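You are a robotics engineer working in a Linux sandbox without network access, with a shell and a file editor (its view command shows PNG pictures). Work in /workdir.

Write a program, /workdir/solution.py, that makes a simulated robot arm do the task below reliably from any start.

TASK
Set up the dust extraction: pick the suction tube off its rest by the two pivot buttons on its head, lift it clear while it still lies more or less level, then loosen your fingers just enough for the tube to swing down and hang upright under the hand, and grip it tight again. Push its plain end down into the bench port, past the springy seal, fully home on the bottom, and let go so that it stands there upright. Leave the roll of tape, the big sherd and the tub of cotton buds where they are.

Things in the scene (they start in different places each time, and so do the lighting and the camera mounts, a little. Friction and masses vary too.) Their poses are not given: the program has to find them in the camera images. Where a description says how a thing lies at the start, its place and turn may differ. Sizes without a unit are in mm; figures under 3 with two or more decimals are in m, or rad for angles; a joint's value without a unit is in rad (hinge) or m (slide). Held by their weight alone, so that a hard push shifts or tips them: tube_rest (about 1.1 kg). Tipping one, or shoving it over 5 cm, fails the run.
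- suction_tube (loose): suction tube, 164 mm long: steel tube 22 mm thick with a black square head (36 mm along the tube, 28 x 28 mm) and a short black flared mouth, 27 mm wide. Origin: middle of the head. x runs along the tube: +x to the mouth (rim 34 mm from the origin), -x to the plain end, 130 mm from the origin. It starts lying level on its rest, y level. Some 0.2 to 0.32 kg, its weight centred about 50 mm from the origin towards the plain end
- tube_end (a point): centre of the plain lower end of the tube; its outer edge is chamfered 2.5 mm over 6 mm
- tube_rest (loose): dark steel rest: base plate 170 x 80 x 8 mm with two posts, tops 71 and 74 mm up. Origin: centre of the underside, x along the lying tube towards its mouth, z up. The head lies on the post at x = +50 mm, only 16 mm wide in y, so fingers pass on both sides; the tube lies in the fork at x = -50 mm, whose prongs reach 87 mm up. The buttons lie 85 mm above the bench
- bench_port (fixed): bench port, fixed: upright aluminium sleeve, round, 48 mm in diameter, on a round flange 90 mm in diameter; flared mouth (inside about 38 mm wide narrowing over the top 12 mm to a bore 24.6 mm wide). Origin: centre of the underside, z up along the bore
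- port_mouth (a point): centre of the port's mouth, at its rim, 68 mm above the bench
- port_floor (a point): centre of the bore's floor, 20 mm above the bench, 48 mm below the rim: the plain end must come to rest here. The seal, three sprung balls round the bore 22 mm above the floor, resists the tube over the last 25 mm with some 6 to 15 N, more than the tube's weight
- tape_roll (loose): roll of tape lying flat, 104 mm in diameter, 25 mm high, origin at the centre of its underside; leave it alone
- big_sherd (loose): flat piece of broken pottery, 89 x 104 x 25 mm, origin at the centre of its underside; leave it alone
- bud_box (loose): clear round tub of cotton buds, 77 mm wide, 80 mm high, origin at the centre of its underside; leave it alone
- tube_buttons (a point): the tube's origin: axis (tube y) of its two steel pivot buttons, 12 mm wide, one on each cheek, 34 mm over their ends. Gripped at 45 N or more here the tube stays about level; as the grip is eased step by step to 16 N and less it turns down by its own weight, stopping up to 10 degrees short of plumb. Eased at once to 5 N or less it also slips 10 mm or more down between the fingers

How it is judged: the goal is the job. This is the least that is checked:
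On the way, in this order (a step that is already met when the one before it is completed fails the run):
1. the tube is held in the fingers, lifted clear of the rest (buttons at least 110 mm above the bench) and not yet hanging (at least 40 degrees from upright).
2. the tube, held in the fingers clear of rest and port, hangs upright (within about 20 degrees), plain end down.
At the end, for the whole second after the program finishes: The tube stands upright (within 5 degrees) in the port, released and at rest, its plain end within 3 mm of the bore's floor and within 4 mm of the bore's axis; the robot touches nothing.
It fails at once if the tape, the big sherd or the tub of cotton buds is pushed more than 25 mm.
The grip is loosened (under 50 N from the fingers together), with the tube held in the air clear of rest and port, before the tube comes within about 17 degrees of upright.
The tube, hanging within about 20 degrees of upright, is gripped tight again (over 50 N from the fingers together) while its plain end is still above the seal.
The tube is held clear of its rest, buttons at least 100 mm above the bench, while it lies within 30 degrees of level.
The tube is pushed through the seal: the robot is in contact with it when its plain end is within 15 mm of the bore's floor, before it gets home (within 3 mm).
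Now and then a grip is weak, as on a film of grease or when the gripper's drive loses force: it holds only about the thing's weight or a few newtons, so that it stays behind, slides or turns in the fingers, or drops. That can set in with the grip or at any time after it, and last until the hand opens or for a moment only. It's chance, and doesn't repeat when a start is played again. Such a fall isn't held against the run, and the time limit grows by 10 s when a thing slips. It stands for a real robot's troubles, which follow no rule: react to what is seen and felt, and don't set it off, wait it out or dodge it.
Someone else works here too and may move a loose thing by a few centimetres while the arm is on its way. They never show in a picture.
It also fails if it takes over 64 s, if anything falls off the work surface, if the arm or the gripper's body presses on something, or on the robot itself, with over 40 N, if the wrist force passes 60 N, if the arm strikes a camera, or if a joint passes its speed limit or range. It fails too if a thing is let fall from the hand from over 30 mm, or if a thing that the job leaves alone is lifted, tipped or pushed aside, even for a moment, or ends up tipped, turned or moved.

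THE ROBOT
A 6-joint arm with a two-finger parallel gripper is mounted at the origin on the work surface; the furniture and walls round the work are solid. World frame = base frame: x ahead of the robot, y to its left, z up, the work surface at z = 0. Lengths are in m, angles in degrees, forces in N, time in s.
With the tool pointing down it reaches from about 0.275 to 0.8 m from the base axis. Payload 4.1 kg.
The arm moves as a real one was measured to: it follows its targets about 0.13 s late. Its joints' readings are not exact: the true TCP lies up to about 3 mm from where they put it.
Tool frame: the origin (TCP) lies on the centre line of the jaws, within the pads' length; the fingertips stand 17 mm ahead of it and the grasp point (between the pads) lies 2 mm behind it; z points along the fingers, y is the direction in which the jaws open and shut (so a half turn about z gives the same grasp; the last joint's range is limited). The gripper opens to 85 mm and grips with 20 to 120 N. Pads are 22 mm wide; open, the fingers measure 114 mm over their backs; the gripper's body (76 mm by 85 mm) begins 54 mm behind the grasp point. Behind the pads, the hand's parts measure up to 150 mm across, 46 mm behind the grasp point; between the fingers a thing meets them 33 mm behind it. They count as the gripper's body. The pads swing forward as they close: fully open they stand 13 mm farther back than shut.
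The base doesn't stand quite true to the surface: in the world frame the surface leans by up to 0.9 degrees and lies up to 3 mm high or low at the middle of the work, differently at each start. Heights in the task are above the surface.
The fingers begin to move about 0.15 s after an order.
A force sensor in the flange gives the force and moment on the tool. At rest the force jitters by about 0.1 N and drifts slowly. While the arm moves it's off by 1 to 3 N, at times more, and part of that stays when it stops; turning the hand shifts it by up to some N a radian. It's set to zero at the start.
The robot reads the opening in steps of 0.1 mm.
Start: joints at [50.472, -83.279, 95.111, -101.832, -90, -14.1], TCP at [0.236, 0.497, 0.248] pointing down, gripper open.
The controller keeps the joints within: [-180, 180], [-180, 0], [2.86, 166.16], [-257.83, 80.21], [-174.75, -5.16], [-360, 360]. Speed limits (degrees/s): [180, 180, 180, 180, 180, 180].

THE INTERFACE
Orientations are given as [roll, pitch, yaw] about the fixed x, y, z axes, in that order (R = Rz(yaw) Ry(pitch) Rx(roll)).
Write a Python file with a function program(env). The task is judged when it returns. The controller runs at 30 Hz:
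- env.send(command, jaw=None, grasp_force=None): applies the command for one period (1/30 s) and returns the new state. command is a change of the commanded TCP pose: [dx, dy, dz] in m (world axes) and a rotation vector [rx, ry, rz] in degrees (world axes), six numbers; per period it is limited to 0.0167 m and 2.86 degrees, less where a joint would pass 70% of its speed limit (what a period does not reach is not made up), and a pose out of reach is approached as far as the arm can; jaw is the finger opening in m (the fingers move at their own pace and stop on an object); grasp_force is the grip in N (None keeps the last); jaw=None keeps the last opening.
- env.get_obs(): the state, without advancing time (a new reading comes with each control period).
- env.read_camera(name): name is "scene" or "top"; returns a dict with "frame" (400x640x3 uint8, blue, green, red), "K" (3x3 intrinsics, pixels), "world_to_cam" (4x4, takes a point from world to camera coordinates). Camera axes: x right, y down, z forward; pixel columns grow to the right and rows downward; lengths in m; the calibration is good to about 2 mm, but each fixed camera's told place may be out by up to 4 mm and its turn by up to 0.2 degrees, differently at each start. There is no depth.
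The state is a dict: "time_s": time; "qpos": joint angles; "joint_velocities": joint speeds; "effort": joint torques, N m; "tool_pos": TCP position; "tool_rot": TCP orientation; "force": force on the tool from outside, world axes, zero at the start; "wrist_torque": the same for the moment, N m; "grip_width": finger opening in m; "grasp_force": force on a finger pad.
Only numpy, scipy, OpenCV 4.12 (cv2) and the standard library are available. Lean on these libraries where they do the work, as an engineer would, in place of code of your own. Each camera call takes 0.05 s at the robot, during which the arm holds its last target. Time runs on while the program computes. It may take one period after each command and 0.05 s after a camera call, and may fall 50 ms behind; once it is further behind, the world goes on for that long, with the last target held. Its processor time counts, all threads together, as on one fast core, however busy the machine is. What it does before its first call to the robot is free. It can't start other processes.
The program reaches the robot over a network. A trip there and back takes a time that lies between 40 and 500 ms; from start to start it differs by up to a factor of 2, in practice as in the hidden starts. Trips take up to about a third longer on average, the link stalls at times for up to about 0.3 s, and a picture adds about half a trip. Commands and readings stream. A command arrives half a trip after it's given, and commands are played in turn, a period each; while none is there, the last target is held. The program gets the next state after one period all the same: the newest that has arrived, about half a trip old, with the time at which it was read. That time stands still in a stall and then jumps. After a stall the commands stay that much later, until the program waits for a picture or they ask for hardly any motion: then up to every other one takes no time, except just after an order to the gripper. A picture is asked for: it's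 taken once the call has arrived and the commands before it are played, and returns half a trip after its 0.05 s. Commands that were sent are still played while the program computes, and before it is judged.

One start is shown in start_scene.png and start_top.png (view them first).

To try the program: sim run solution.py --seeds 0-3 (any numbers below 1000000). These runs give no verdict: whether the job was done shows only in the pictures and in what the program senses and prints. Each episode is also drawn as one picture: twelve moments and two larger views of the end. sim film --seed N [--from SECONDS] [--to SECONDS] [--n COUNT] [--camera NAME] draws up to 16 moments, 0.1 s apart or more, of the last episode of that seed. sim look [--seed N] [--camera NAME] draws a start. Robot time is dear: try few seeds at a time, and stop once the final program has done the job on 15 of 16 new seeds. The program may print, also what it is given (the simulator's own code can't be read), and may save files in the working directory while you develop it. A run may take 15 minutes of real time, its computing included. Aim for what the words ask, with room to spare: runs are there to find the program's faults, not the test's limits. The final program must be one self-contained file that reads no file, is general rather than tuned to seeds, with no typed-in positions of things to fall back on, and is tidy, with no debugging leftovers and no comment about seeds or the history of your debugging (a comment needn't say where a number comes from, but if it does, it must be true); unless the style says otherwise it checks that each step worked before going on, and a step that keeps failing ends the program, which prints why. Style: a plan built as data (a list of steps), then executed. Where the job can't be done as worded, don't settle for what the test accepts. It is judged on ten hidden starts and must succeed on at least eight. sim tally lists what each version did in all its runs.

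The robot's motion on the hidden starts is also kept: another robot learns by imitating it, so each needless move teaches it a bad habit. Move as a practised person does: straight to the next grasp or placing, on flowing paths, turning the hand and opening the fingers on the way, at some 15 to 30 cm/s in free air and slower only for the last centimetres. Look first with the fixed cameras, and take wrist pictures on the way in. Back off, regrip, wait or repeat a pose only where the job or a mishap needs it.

View /workdir/start_scene.png

View /workdir/start_top.png

```bash
cd /workdir; ls -la; sim --help; sim run --help; sim look --help; sim film --help; nproc; python3 -V
```

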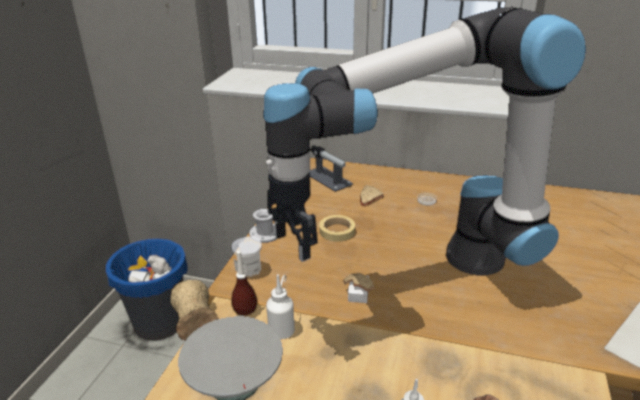

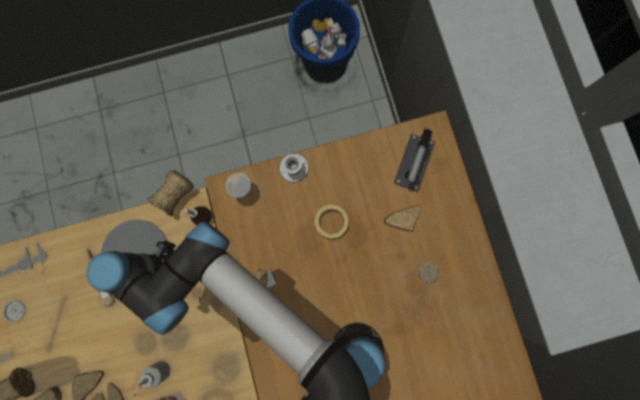

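```text
total 752
drwxr-xr-x  3 agent agent   4096 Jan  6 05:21 .
drwxr-xr-x 23 root  root    4096 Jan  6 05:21 ..
drwxr-xr-x  2 agent agent   4096 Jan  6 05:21 pics
-rw-r--r--  1 agent agent 376568 Jan  1  1970 start_scene.png
-rw-r--r--  1 agent agent 380308 Jan  1  1970 start_top.png
usage: sim [-h] {run,look,film,tally} ...

positional arguments:
  {run,look,film,tally}

options:
  -h, --help            show this help message and exit
usage: sim run [-h] [--seeds SEEDS] [--film] program

positional arguments:
  program

options:
  -h, --help     show this help message and exit
  --seeds SEEDS
  --film
usage: sim look [-h] [--seed SEED] [--camera CAMERA]

options:
  -h, --help       show this help message and exit
  --seed SEED
  --camera CAMERA
usage: sim film [-h] [--seed SEED] [--from START] [--to STOP] [--n N]
                [--camera CAMERA]

options:
  -h, --help       show this help message and exit
  --seed SEED
  --from START
  --to STOP
  --n N
  --camera CAMERA
4
Python 3.13.15
```

```bash
cd /workdir; sim look --seed 1; sim look --seed 2 --camera top; ls pics; sim tally
cat > grab.py <<'E'
import numpy as np, cv2, os, glob, time
def program(env):
    o=env.get_obs(); print(o)
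    n=len(glob.glob('/workdir/data/*.npz'))
    d={}
    for c in ('top','scene'):
        for k in range(3):
            r=env.read_camera(c); d[f'{c}{k}']=r['frame']; print(env.get_obs()['time_s'])
        d[c+'K']=r['K']; d[c+'T']=r['world_to_cam']
        print(r['K'],r['world_to_cam'])
    np.savez(f'/workdir/data/{time.time_ns()}.npz',**d)
E
mkdir -p data; time sim run grab.py --seeds 0-1; ls data pics
```

```text
picture: /workdir/pics/look_1.png
picture: /workdir/pics/look_2.png
look_1.png
look_2.png
no runs yet
seed 0: ran (2.56 s)
  peaks (forces smoothed over 0.04 s; joint_speed as a share of its limit): {'wrist_N': 0.04, 'joint_speed': 0.0}
  printed:
    {'time_s': 0.0, 'qpos': array([  50.47162299,  -83.27941552,   95.11145236, -101.83155975,
            -90.00021046,  -14.1009497 ]), 'joint_velocities': array([ 0.09518713, -0.04176915, -0.16110717, -0.05942336, -0.1327841 ,
           -0.01120259]), 'effort': array([-5.86245625e-02, -2.82395560e+01, -2.26477881e+01, -2.50852064e+00,
           -8.36138576e-03,  1.45650018e-03]), 'tool_pos': array([0.23613682, 0.49670595, 0.24830186]), 'tool_rot': array([1.79999912e+02, 5.13988903e-04, 6.45725727e+01]), 'force': array([0., 0., 0.]), 'wrist_torque': array([-4.54392508e-05, -6.39344776e-04,  3.86746304e-04]), 'grasp_force': 0.0, 'grip_width': 0.085396}
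    0.1583
    0.3833
    0.5833
    [[457.10480619   0.         324.50165714]
     [  0.         457.10480619 197.88598884]
     [  0.           0.           1.        ]] [[ 0.00405176 -0.99997333 -0.006076    0.09066559]
     [-0.98968174 -0.00313966 -0.14324871  0.47296753]
     [ 0.14322581  0.00659372 -0.98966807  1.32768048]
     [ 0.          0.          0.          1.        ]]
    0.7917
    0.9917
    1.2083
    [[523.39398042   0.         312.52348356]
     [  0.         523.39398042 200.64733871]
     [  0.           0.           1.        ]] [[-0.84759884 -0.52998242 -0.02636001  0.40184341]
     [-0.25456109  0.44970061 -0.85613551  0.14720404]
     [ 0.46559088 -0.71894923 -0.51607862  1.36803026]
     [ 0.          0.          0.          1.        ]]
seed 1: ran (2.36 s)
  peaks (forces smoothed over 0.04 s; joint_speed as a share of its limit): {'wrist_N': 0.03, 'joint_speed': 0.0}
  printed:
    {'time_s': 0.0, 'qpos': array([  50.47162299,  -83.27941552,   95.11076481, -101.83224729,
            -90.00021046,  -14.10026216]), 'joint_velocities': array([-0.03695624,  0.0213574 , -0.11857583, -0.00582633,  0.18900435,
            0.15429832]), 'effort': array([-3.96192992e-01, -2.76644036e+01, -2.27312579e+01, -2.53218961e+00,
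           -1.00029562e-02,  3.31558532e-03]), 'tool_pos': array([0.23614135, 0.49671144, 0.24830886]), 'tool_rot': array([ 1.79999577e+02, -8.19680374e-04,  6.45718851e+01]), 'force': array([0., 0., 0.]), 'wrist_torque': array([0.00741037, 0.00493996, 0.00279231]), 'grasp_force': 0.0, 'grip_width': 0.085396}
    0.1333
    0.3083
    0.4917
    [[457.10480619   0.         324.50165714]
     [  0.         457.10480619 197.88598884]
     [  0.           0.           1.        ]] [[-0.01918088 -0.99979312  0.00676869  0.0809599 ]
     [-0.99412001  0.01834955 -0.10671784  0.44037601]
     [ 0.10657156 -0.00877583 -0.99426631  1.33973138]
     [ 0.          0.          0.          1.        ]]
    0.6667
    0.8417
    1.0167
    [[523.39398042   0.         312.52348356]
     [  0.         523.39398042 200.64733871]
     [  0.           0.           1.        ]] [[-0.82841612 -0.56006826  0.00709022  0.44803607]
     [-0.29508746  0.42564467 -0.85542388  0.16041771]
     [ 0.47607785 -0.71073917 -0.51788002  1.36921369]
     [ 0.          0.          0.          1.        ]]
2 run
data:
1799212911799200344.npz
1799212912330501984.npz

pics:
look_1.png
look_2.png

real	0m4.906s
user	0m0.030s
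sys	0m0.000s
```

```bash
cd /workdir; sed -i 's/; print(o)//; s/; print(env.get_obs.*//; /print(r/d' grab.py; sim run grab.py --seeds 2-11 | grep seed; i=0; for f in $(ls data/*.npz); do mv $f data/s$i.npz; i=$((i+1)); done; ls data
cat > mont.py <<'E'
import numpy as np, cv2
for c in ('top','scene'):
    im=[np.load(f'data/s{i}.npz')[c+'0'] for i in range(12)]
    cv2.imwrite(f'pics/m_{c}.png',np.vstack([np.hstack(im[i:i+3]) for i in range(0,12,3)]))
E
python3 mont.py
```

View /workdir/pics/m_top.png

View /workdir/pics/m_scene.png

```text
seed 2: ran (2.1 s)
seed 3: ran (2.16 s)
seed 4: ran (2.14 s)
seed 5: ran (2.46 s)
seed 6: ran (2.68 s)
seed 7: ran (2.2 s)
seed 8: ran (2.34 s)
seed 9: ran (2.23 s)
seed 10: ran (2.54 s)
seed 11: ran (2.14 s)
s0.npz
s1.npz
s10.npz
s11.npz
s2.npz
s3.npz
s4.npz
s5.npz
s6.npz
s7.npz
s8.npz
s9.npz
```

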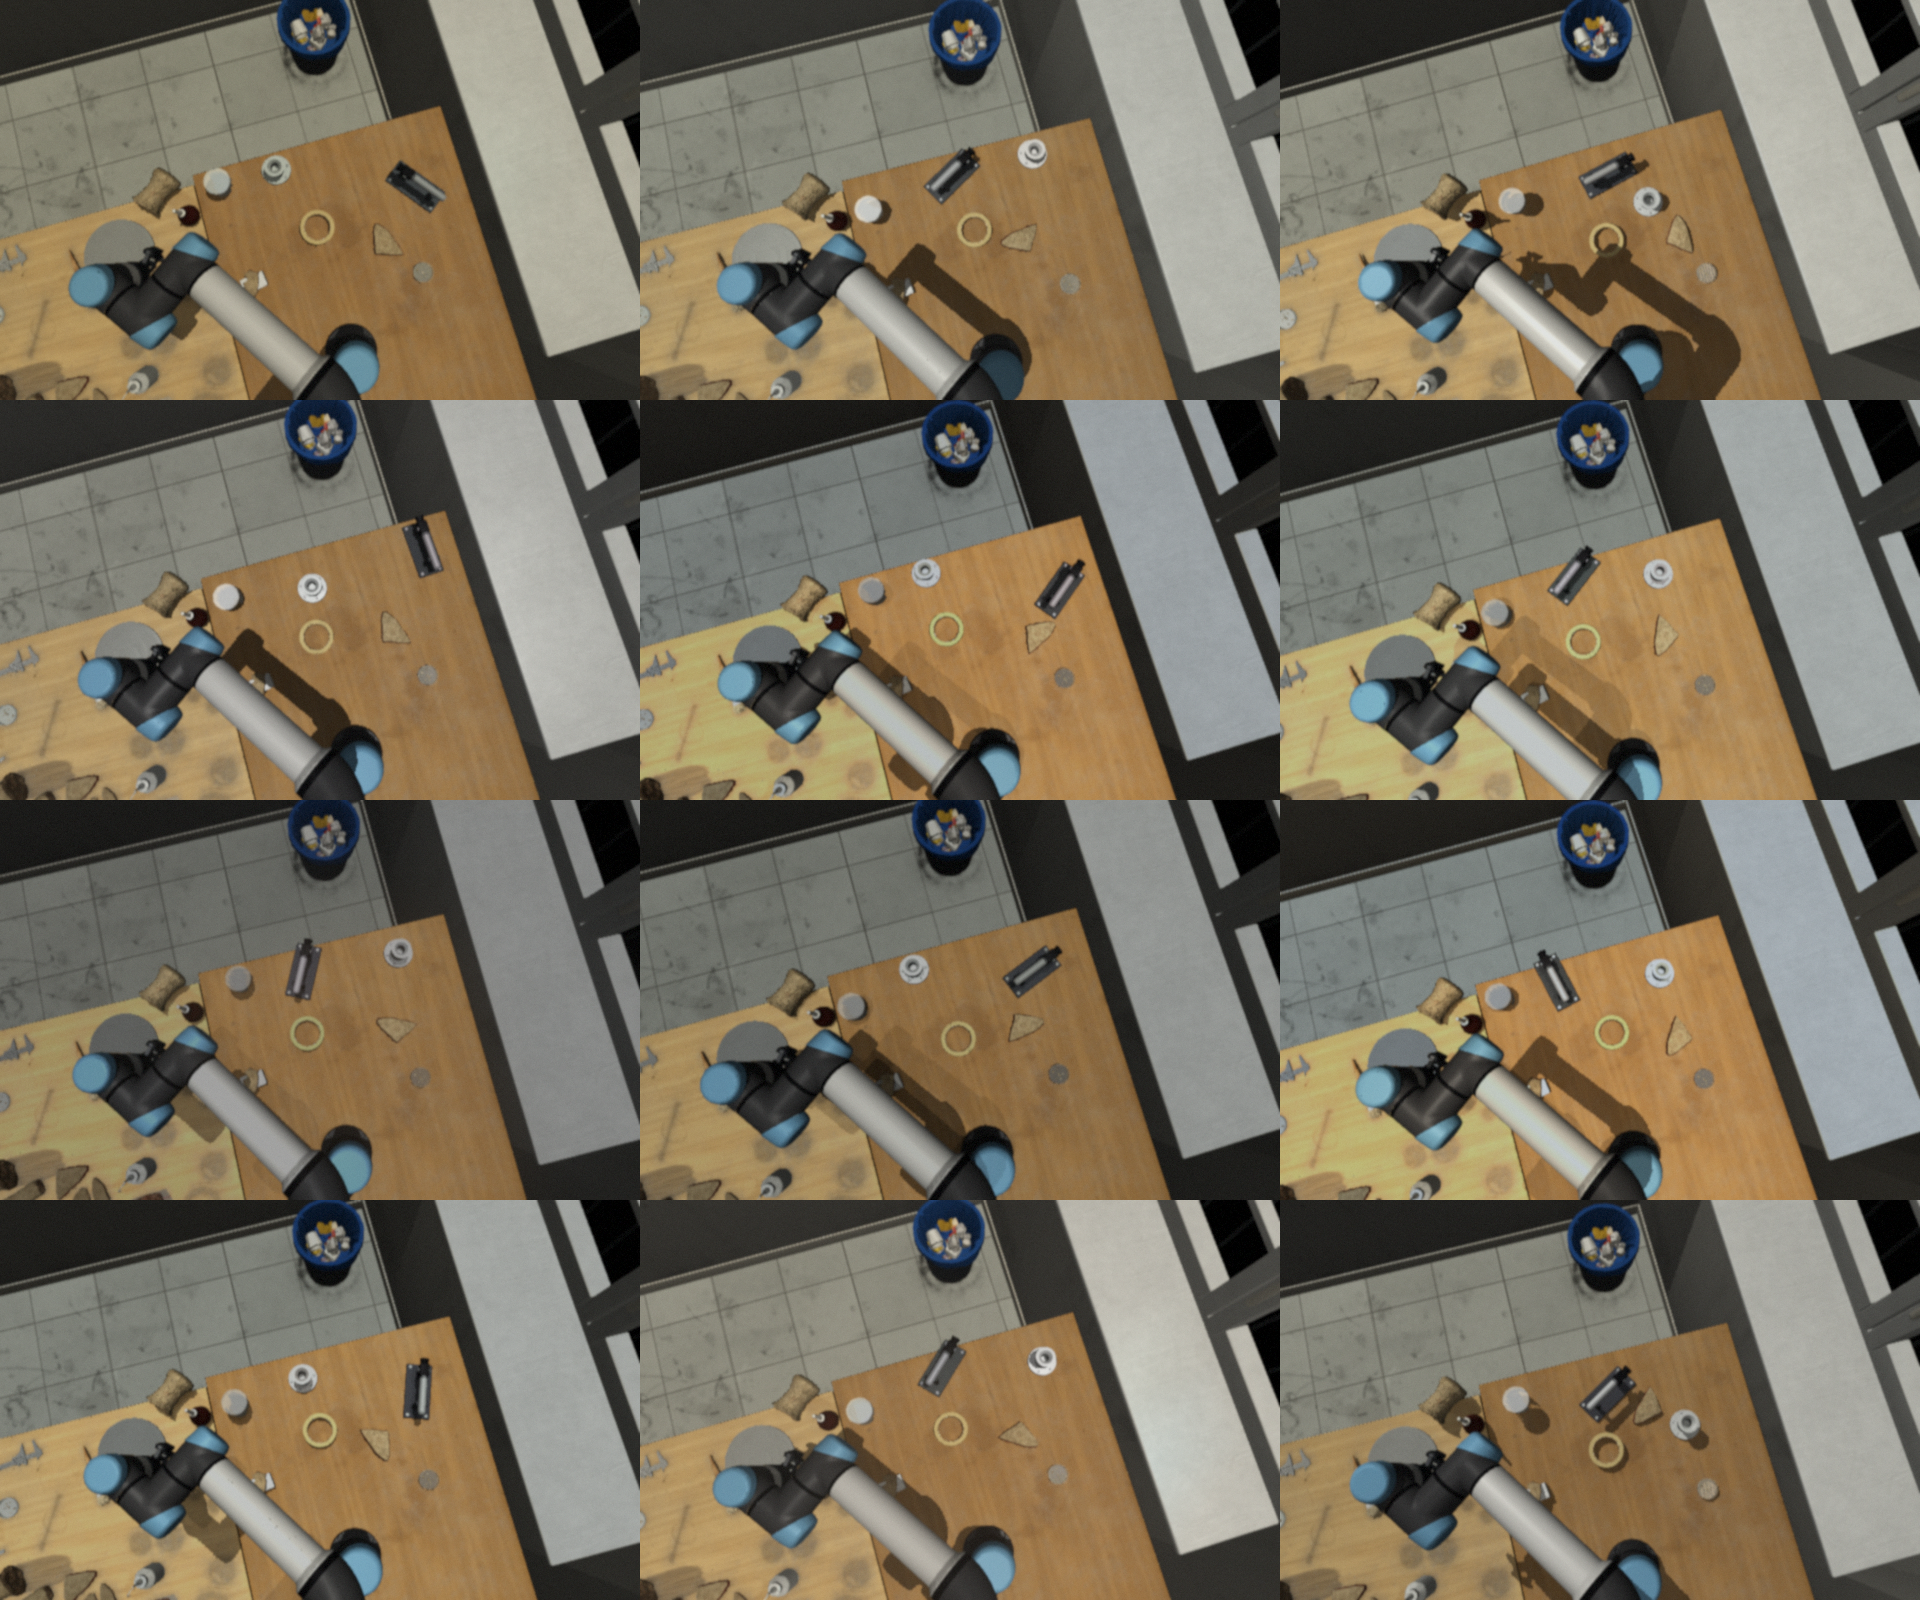

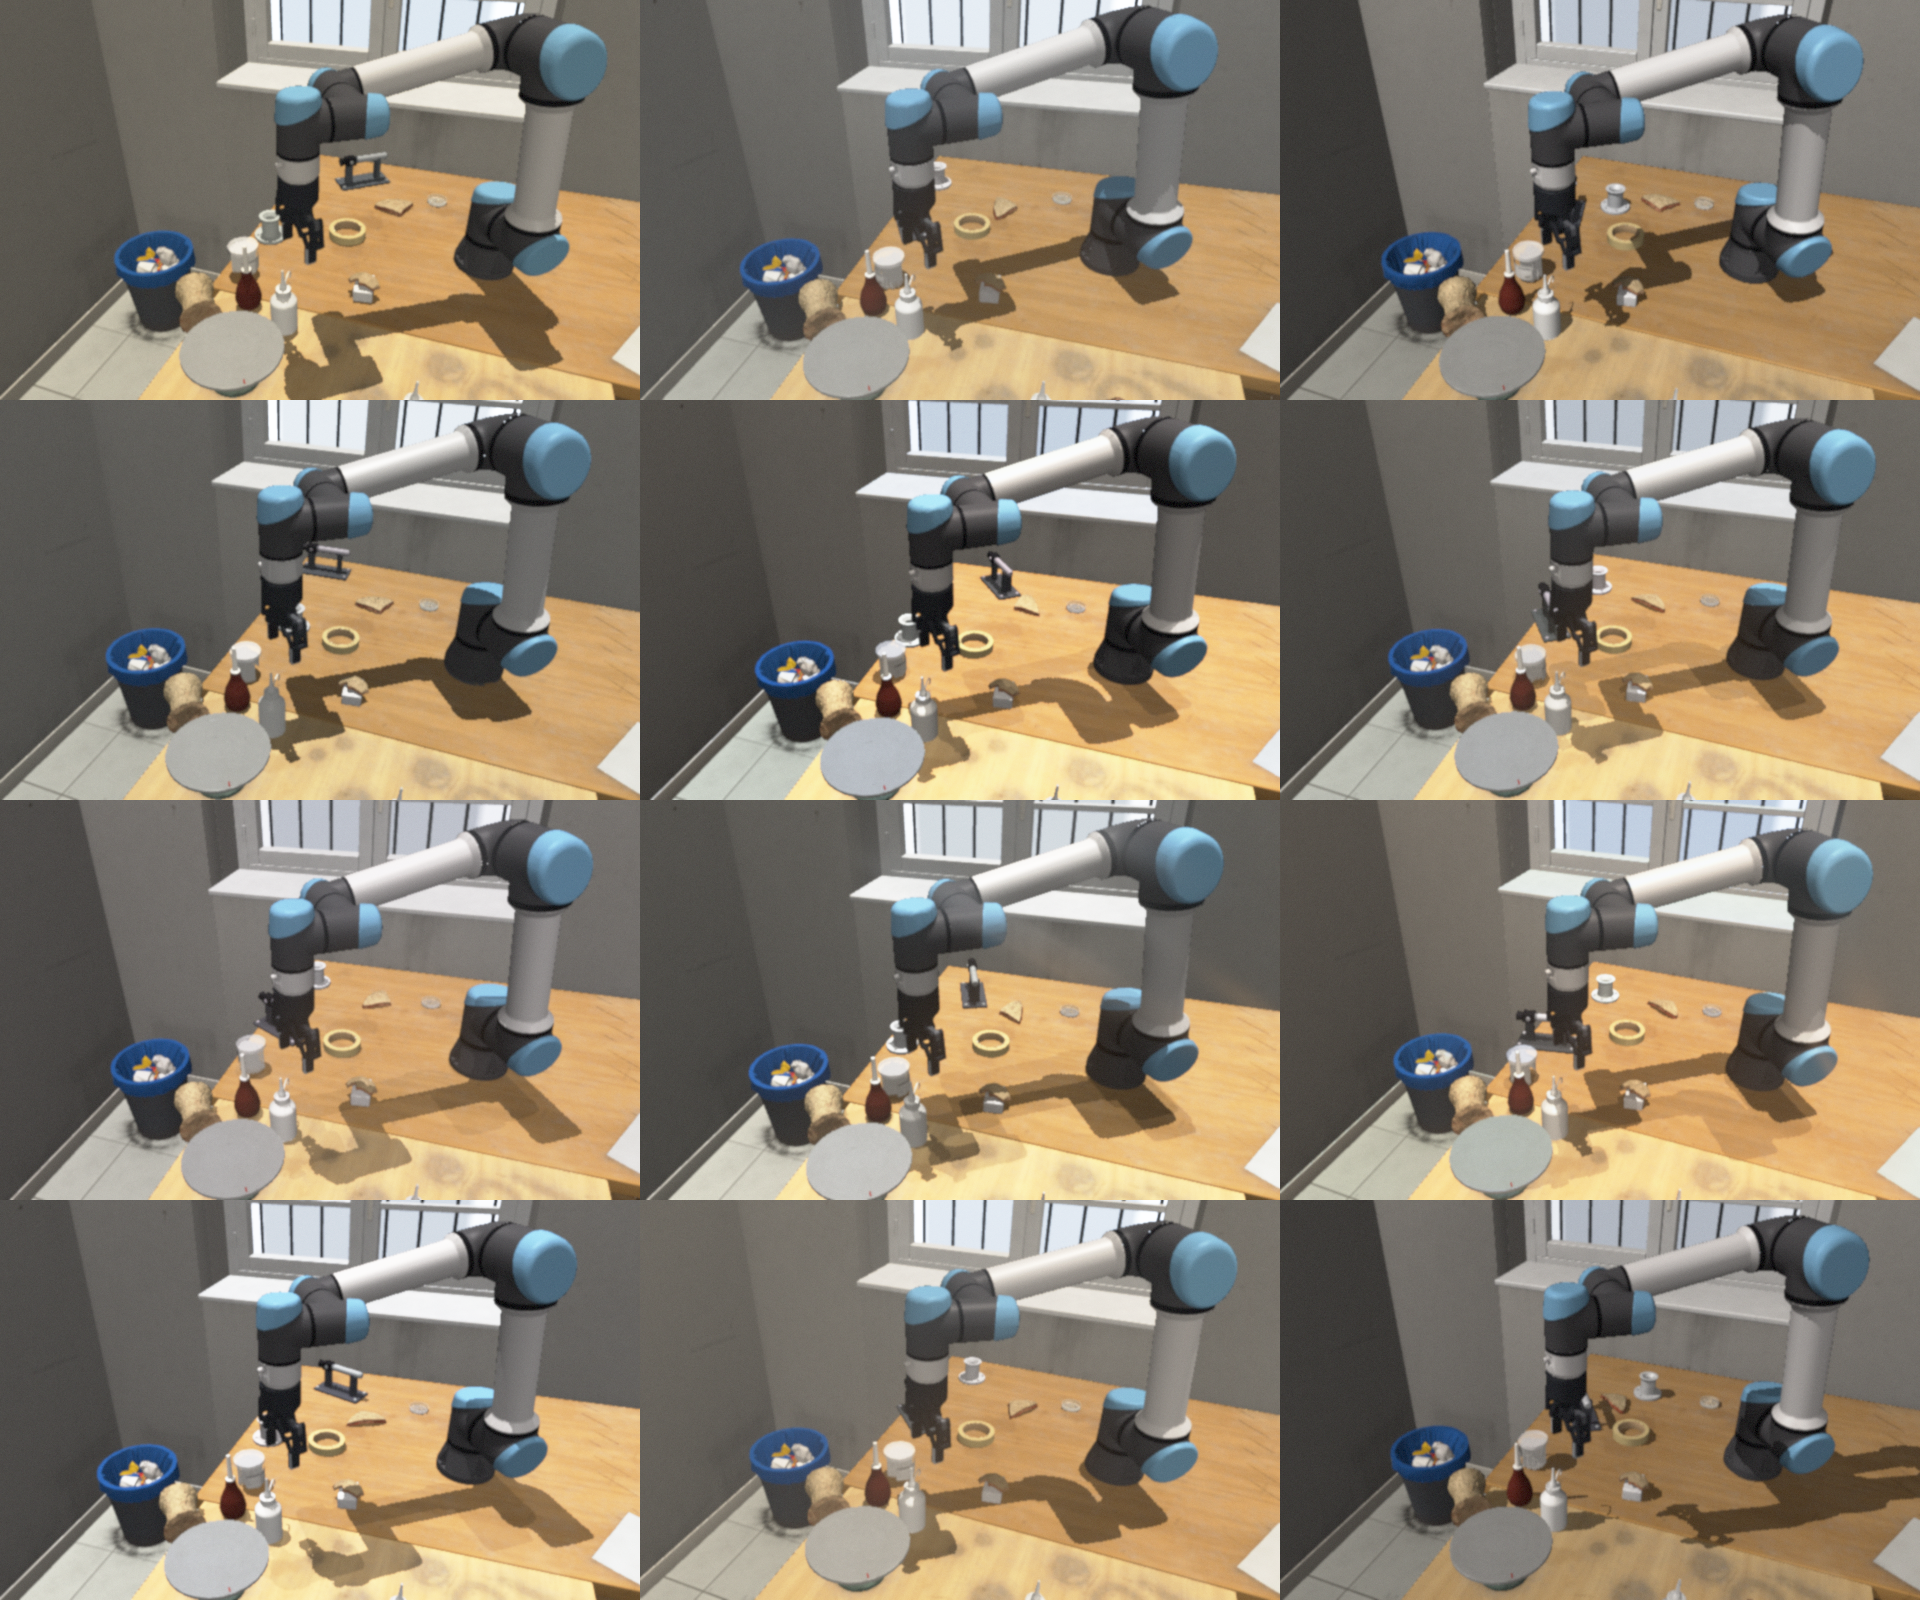

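```bash
cd /workdir; cat > z.py <<'E'
import numpy as np, cv2
R=[(416,186),(312,175),(330,174),(423,148),(420,188),(294,175),(304,170),(393,171),(277,181),(418,190),(302,166),(327,193)]
P=[(276,169),(392,153),(368,201),(312,188),(286,172),(378,173),(398,152),(274,168),(380,172),(302,178),(402,160),(405,224)]
a=[];b=[]
for i in range(12):
    d=np.load(f'data/s{i}.npz'); im=d['top0']
    x,y=R[i]; a.append(cv2.resize(im[y-40:y+40,x-40:x+40],None,fx=6,fy=6,interpolation=cv2.INTER_CUBIC))
    x,y=P[i]; b.append(cv2.resize(im[y-24:y+24,x-24:x+24],None,fx=8,fy=8,interpolation=cv2.INTER_CUBIC))
    T=d['topT'];K=d['topK']; C=-T[:3,:3].T@T[:3,3]
    def bp(p,z):
        r=T[:3,:3].T@np.linalg.inv(K)@[*p,1]; return (C+r*(z-C[2])/r[2]).round(3)
    Ts=d['sceneT']
    print(i,C.round(3),bp(R[i],.03),bp(P[i],.03),(d['top0'].astype(float)-d['top1']).std(),(-Ts[:3,:3].T@Ts[:3,3]).round(3))
for n,im in (('a',a),('b',b)): cv2.imwrite(f'pics/{n}.png',np.vstack([np.hstack(im[i:i+4]) for i in range(0,12,4)]))
E
python3 z.py
```

View /workdir/pics/a.png

View /workdir/pics/b.png

```text
0 [0.297 0.085 1.378] [ 0.472 -0.201  0.03 ] [0.53  0.216 0.03 ] 2.5503782786793683 [-0.233  1.156  0.843]
1 [0.278 0.083 1.382] [0.543 0.13  0.03 ] [ 0.611 -0.112  0.03 ] 2.488596503315695 [-0.259  1.13   0.843]
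2 [0.26  0.062 1.402] [0.529 0.061 0.03 ] [ 0.442 -0.051  0.03 ] 2.52937534248055 [-0.265  1.127  0.85 ]
3 [0.259 0.07  1.393] [ 0.603 -0.221  0.03 ] [0.484 0.119 0.03 ] 2.5214938554384885 [-0.267  1.143  0.837]
4 [0.255 0.064 1.403] [ 0.489 -0.214  0.03 ] [0.547 0.193 0.03 ] 2.616608610261879 [-0.253  1.153  0.846]
5 [0.293 0.086 1.378] [0.551 0.159 0.03 ] [ 0.55  -0.093  0.03 ] 2.5353527735281554 [-0.24   1.16   0.862]
6 [0.279 0.06  1.407] [0.537 0.136 0.03 ] [ 0.599 -0.151  0.03 ] 2.6347464767445206 [-0.233  1.161  0.869]
7 [0.272 0.077 1.373] [ 0.528 -0.15   0.03 ] [0.542 0.205 0.03 ] 2.66445866157628 [-0.278  1.132  0.838]
8 [0.261 0.092 1.394] [0.522 0.213 0.03 ] [ 0.542 -0.101  0.03 ] 2.542865382240728 [-0.271  1.157  0.855]
9 [0.265 0.084 1.401] [ 0.491 -0.188  0.03 ] [0.525 0.165 0.03 ] 2.5659402460395797 [-0.253  1.173  0.833]
10 [0.282 0.072 1.41 ] [0.558 0.124 0.03 ] [ 0.569 -0.184  0.03 ] 2.4719151916328035 [-0.264  1.152  0.845]
11 [0.249 0.088 1.37 ] [0.491 0.075 0.03 ] [ 0.4   -0.155  0.03 ] 2.5633025989861036 [-0.276  1.165  0.841]
```

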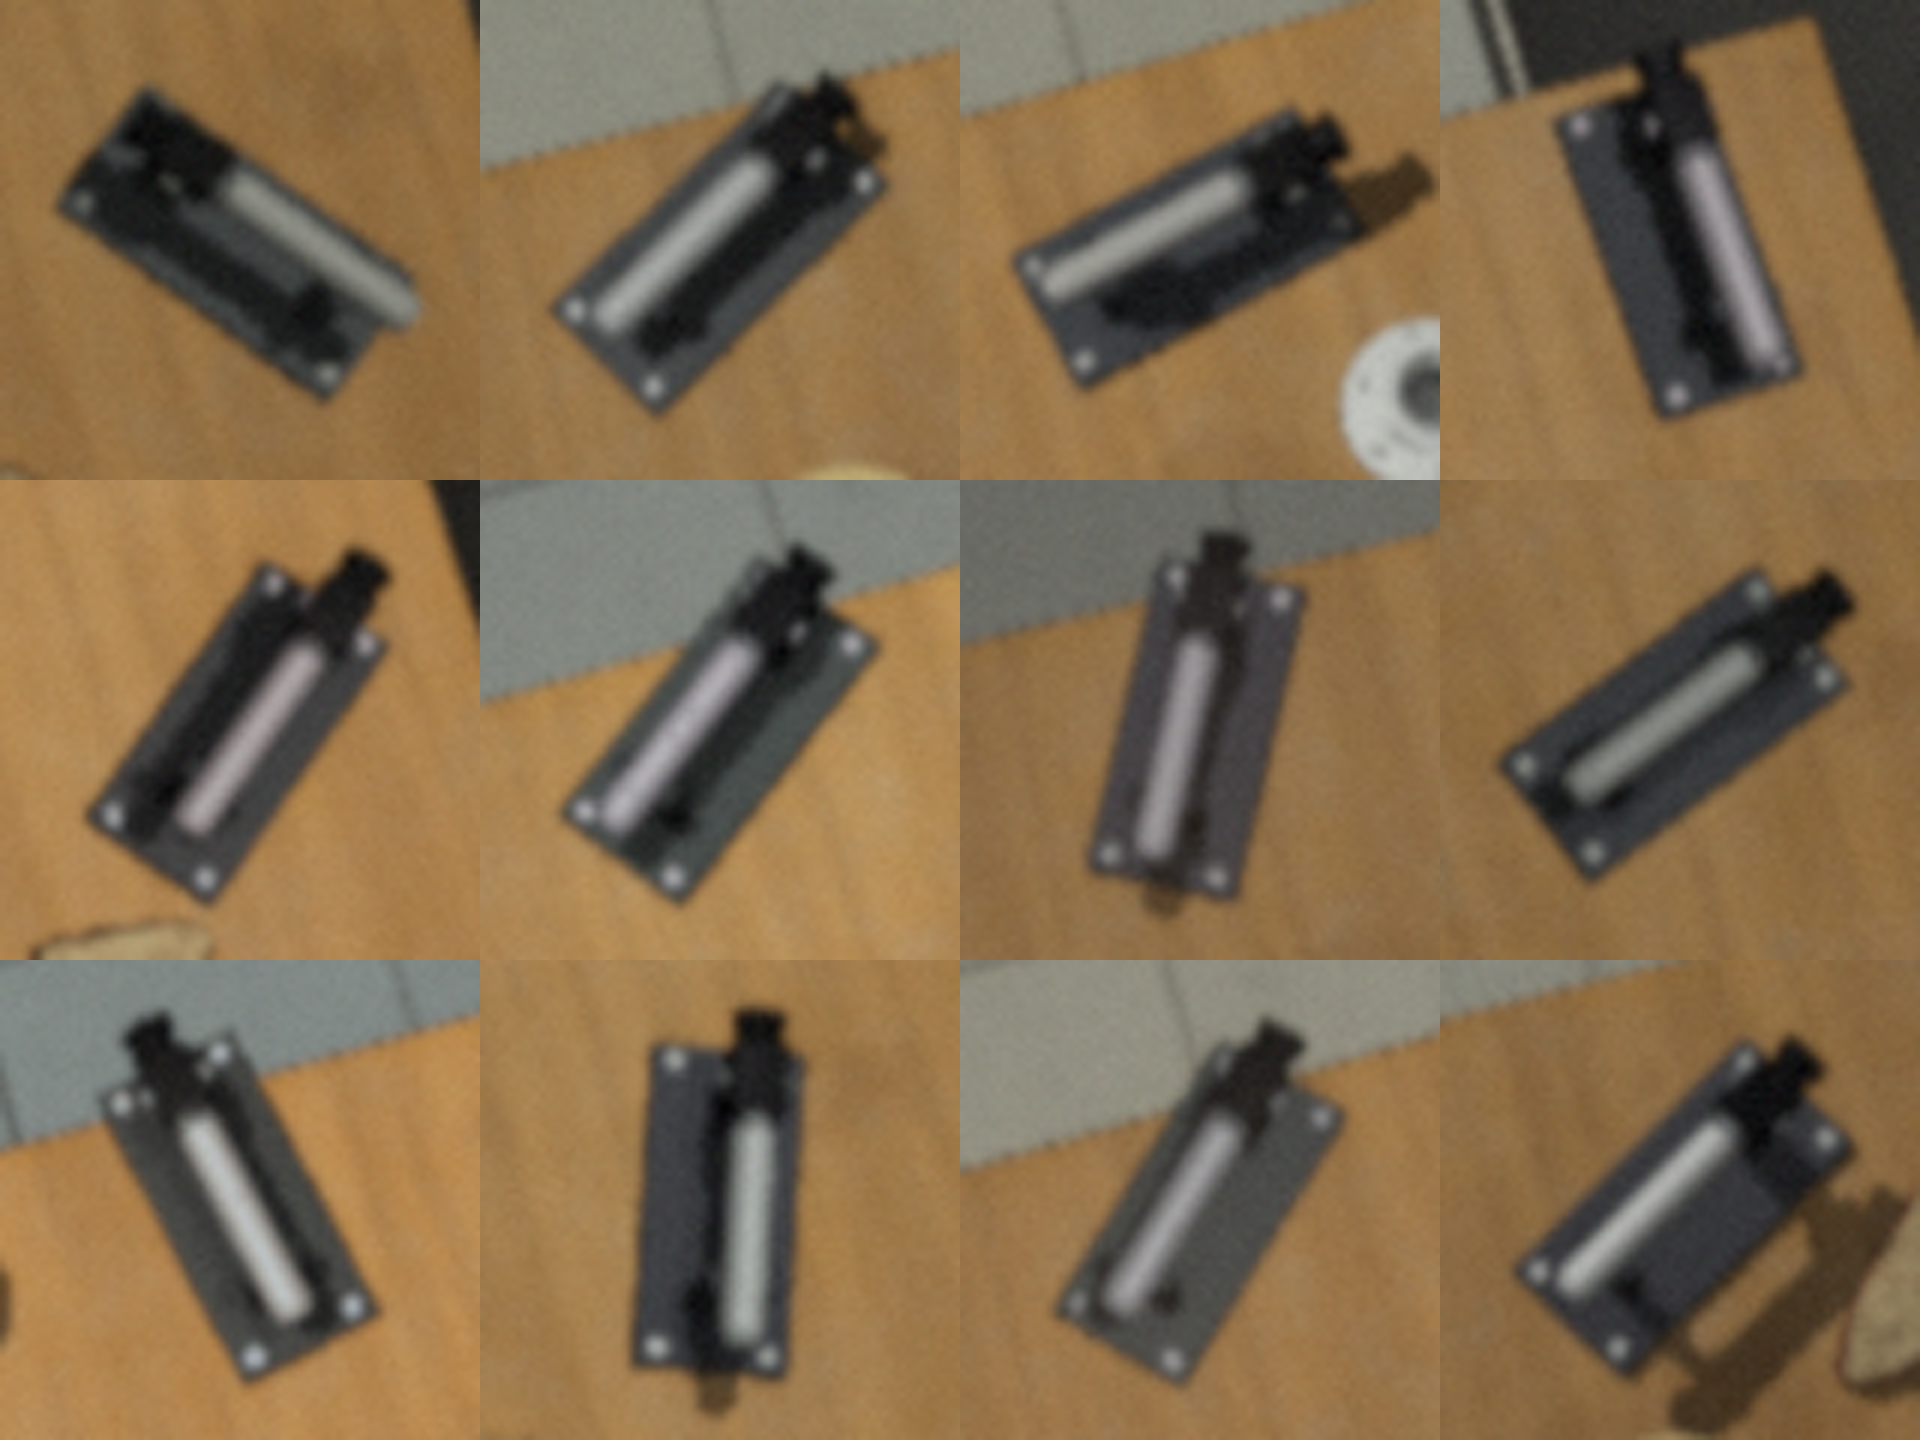

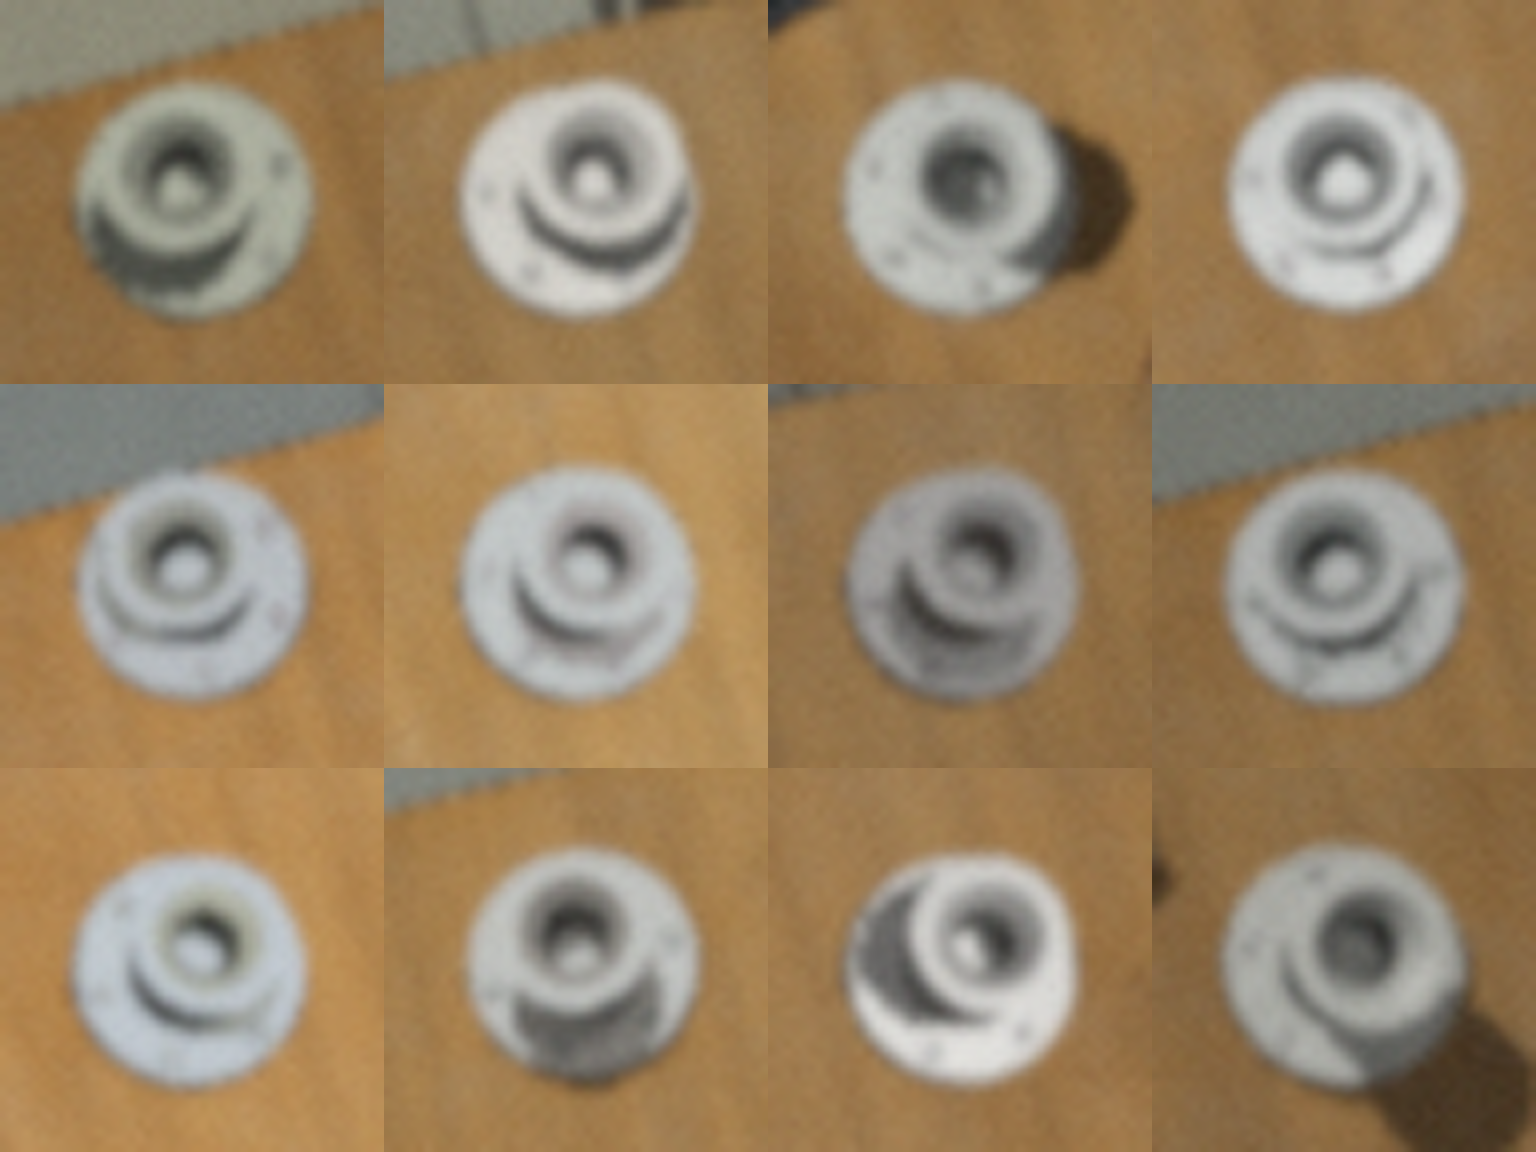

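```bash
cd /workdir; cat > z2.py <<'E'
import numpy as np, cv2
L=[(0,362,170),(3,325,160),(4,360,175),(7,333,185),(9,340,180),(2,335,198),(8,325,188),(10,331,170),(11,367,185),(0,268,226),(4,268,230),(8,265,232)]
a=[]
for i,x,y in L:
    d=np.load(f'data/s{i}.npz'); im=((d['scene0']*1.+d['scene1']+d['scene2'])/3).astype('u1')
    a.append(cv2.resize(im[y-30:y+30,x-34:x+34],None,fx=7,fy=7,interpolation=cv2.INTER_CUBIC))
cv2.imwrite('pics/a.png',np.vstack([np.hstack(a[i:i+4]) for i in range(0,12,4)]))
q=np.radians([50.47162299,-83.27941552,95.11145236,-101.83155975,-90,-14.1009497])
T=np.diag([-1.,-1,1,1])
for t,d,a,al in zip(q,[.1625,0,0,.1333,.0997,.0996],[0,-.425,-.3922,0,0,0],np.radians([90,0,0,90,-90,0])):
    c,s,ca,sa=np.cos(t),np.sin(t),np.cos(al),np.sin(al)
    T=T@[[c,-s*ca,s*sa,a*c],[s,c*ca,-c*sa,a*s],[0,sa,ca,d],[0,0,0,1]]; print(T[:3,3])
print(T)
E
python3 z2.py; python3 -c "import scipy,numpy;print(scipy.__version__,numpy.__version__)"; python3 -c "import matplotlib"
```

View /workdir/pics/a.png

```text
[0.     0.     0.1625]
[0.03165544 0.03836239 0.58457968]
[0.27597147 0.33444255 0.50416168]
[0.17315592 0.41928271 0.50416168]
[0.23661102 0.49618226 0.50416085]
[0.23661049 0.49618162 0.40456085]
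[[ 9.03129859e-01 -4.29367508e-01 -5.29967216e-06  2.36610488e-01]
 [-4.29367508e-01 -9.03129859e-01 -6.42253290e-06  4.96181622e-01]
 [-2.02866523e-06  8.07588826e-06 -1.00000000e+00  4.04560852e-01]
 [ 0.00000000e+00  0.00000000e+00  0.00000000e+00  1.00000000e+00]]
1.16.1 2.3.5
Traceback (most recent call last):
  File "<string>", line 1, in <module>
    import matplotlib
ModuleNotFoundError: No module named 'matplotlib'
```

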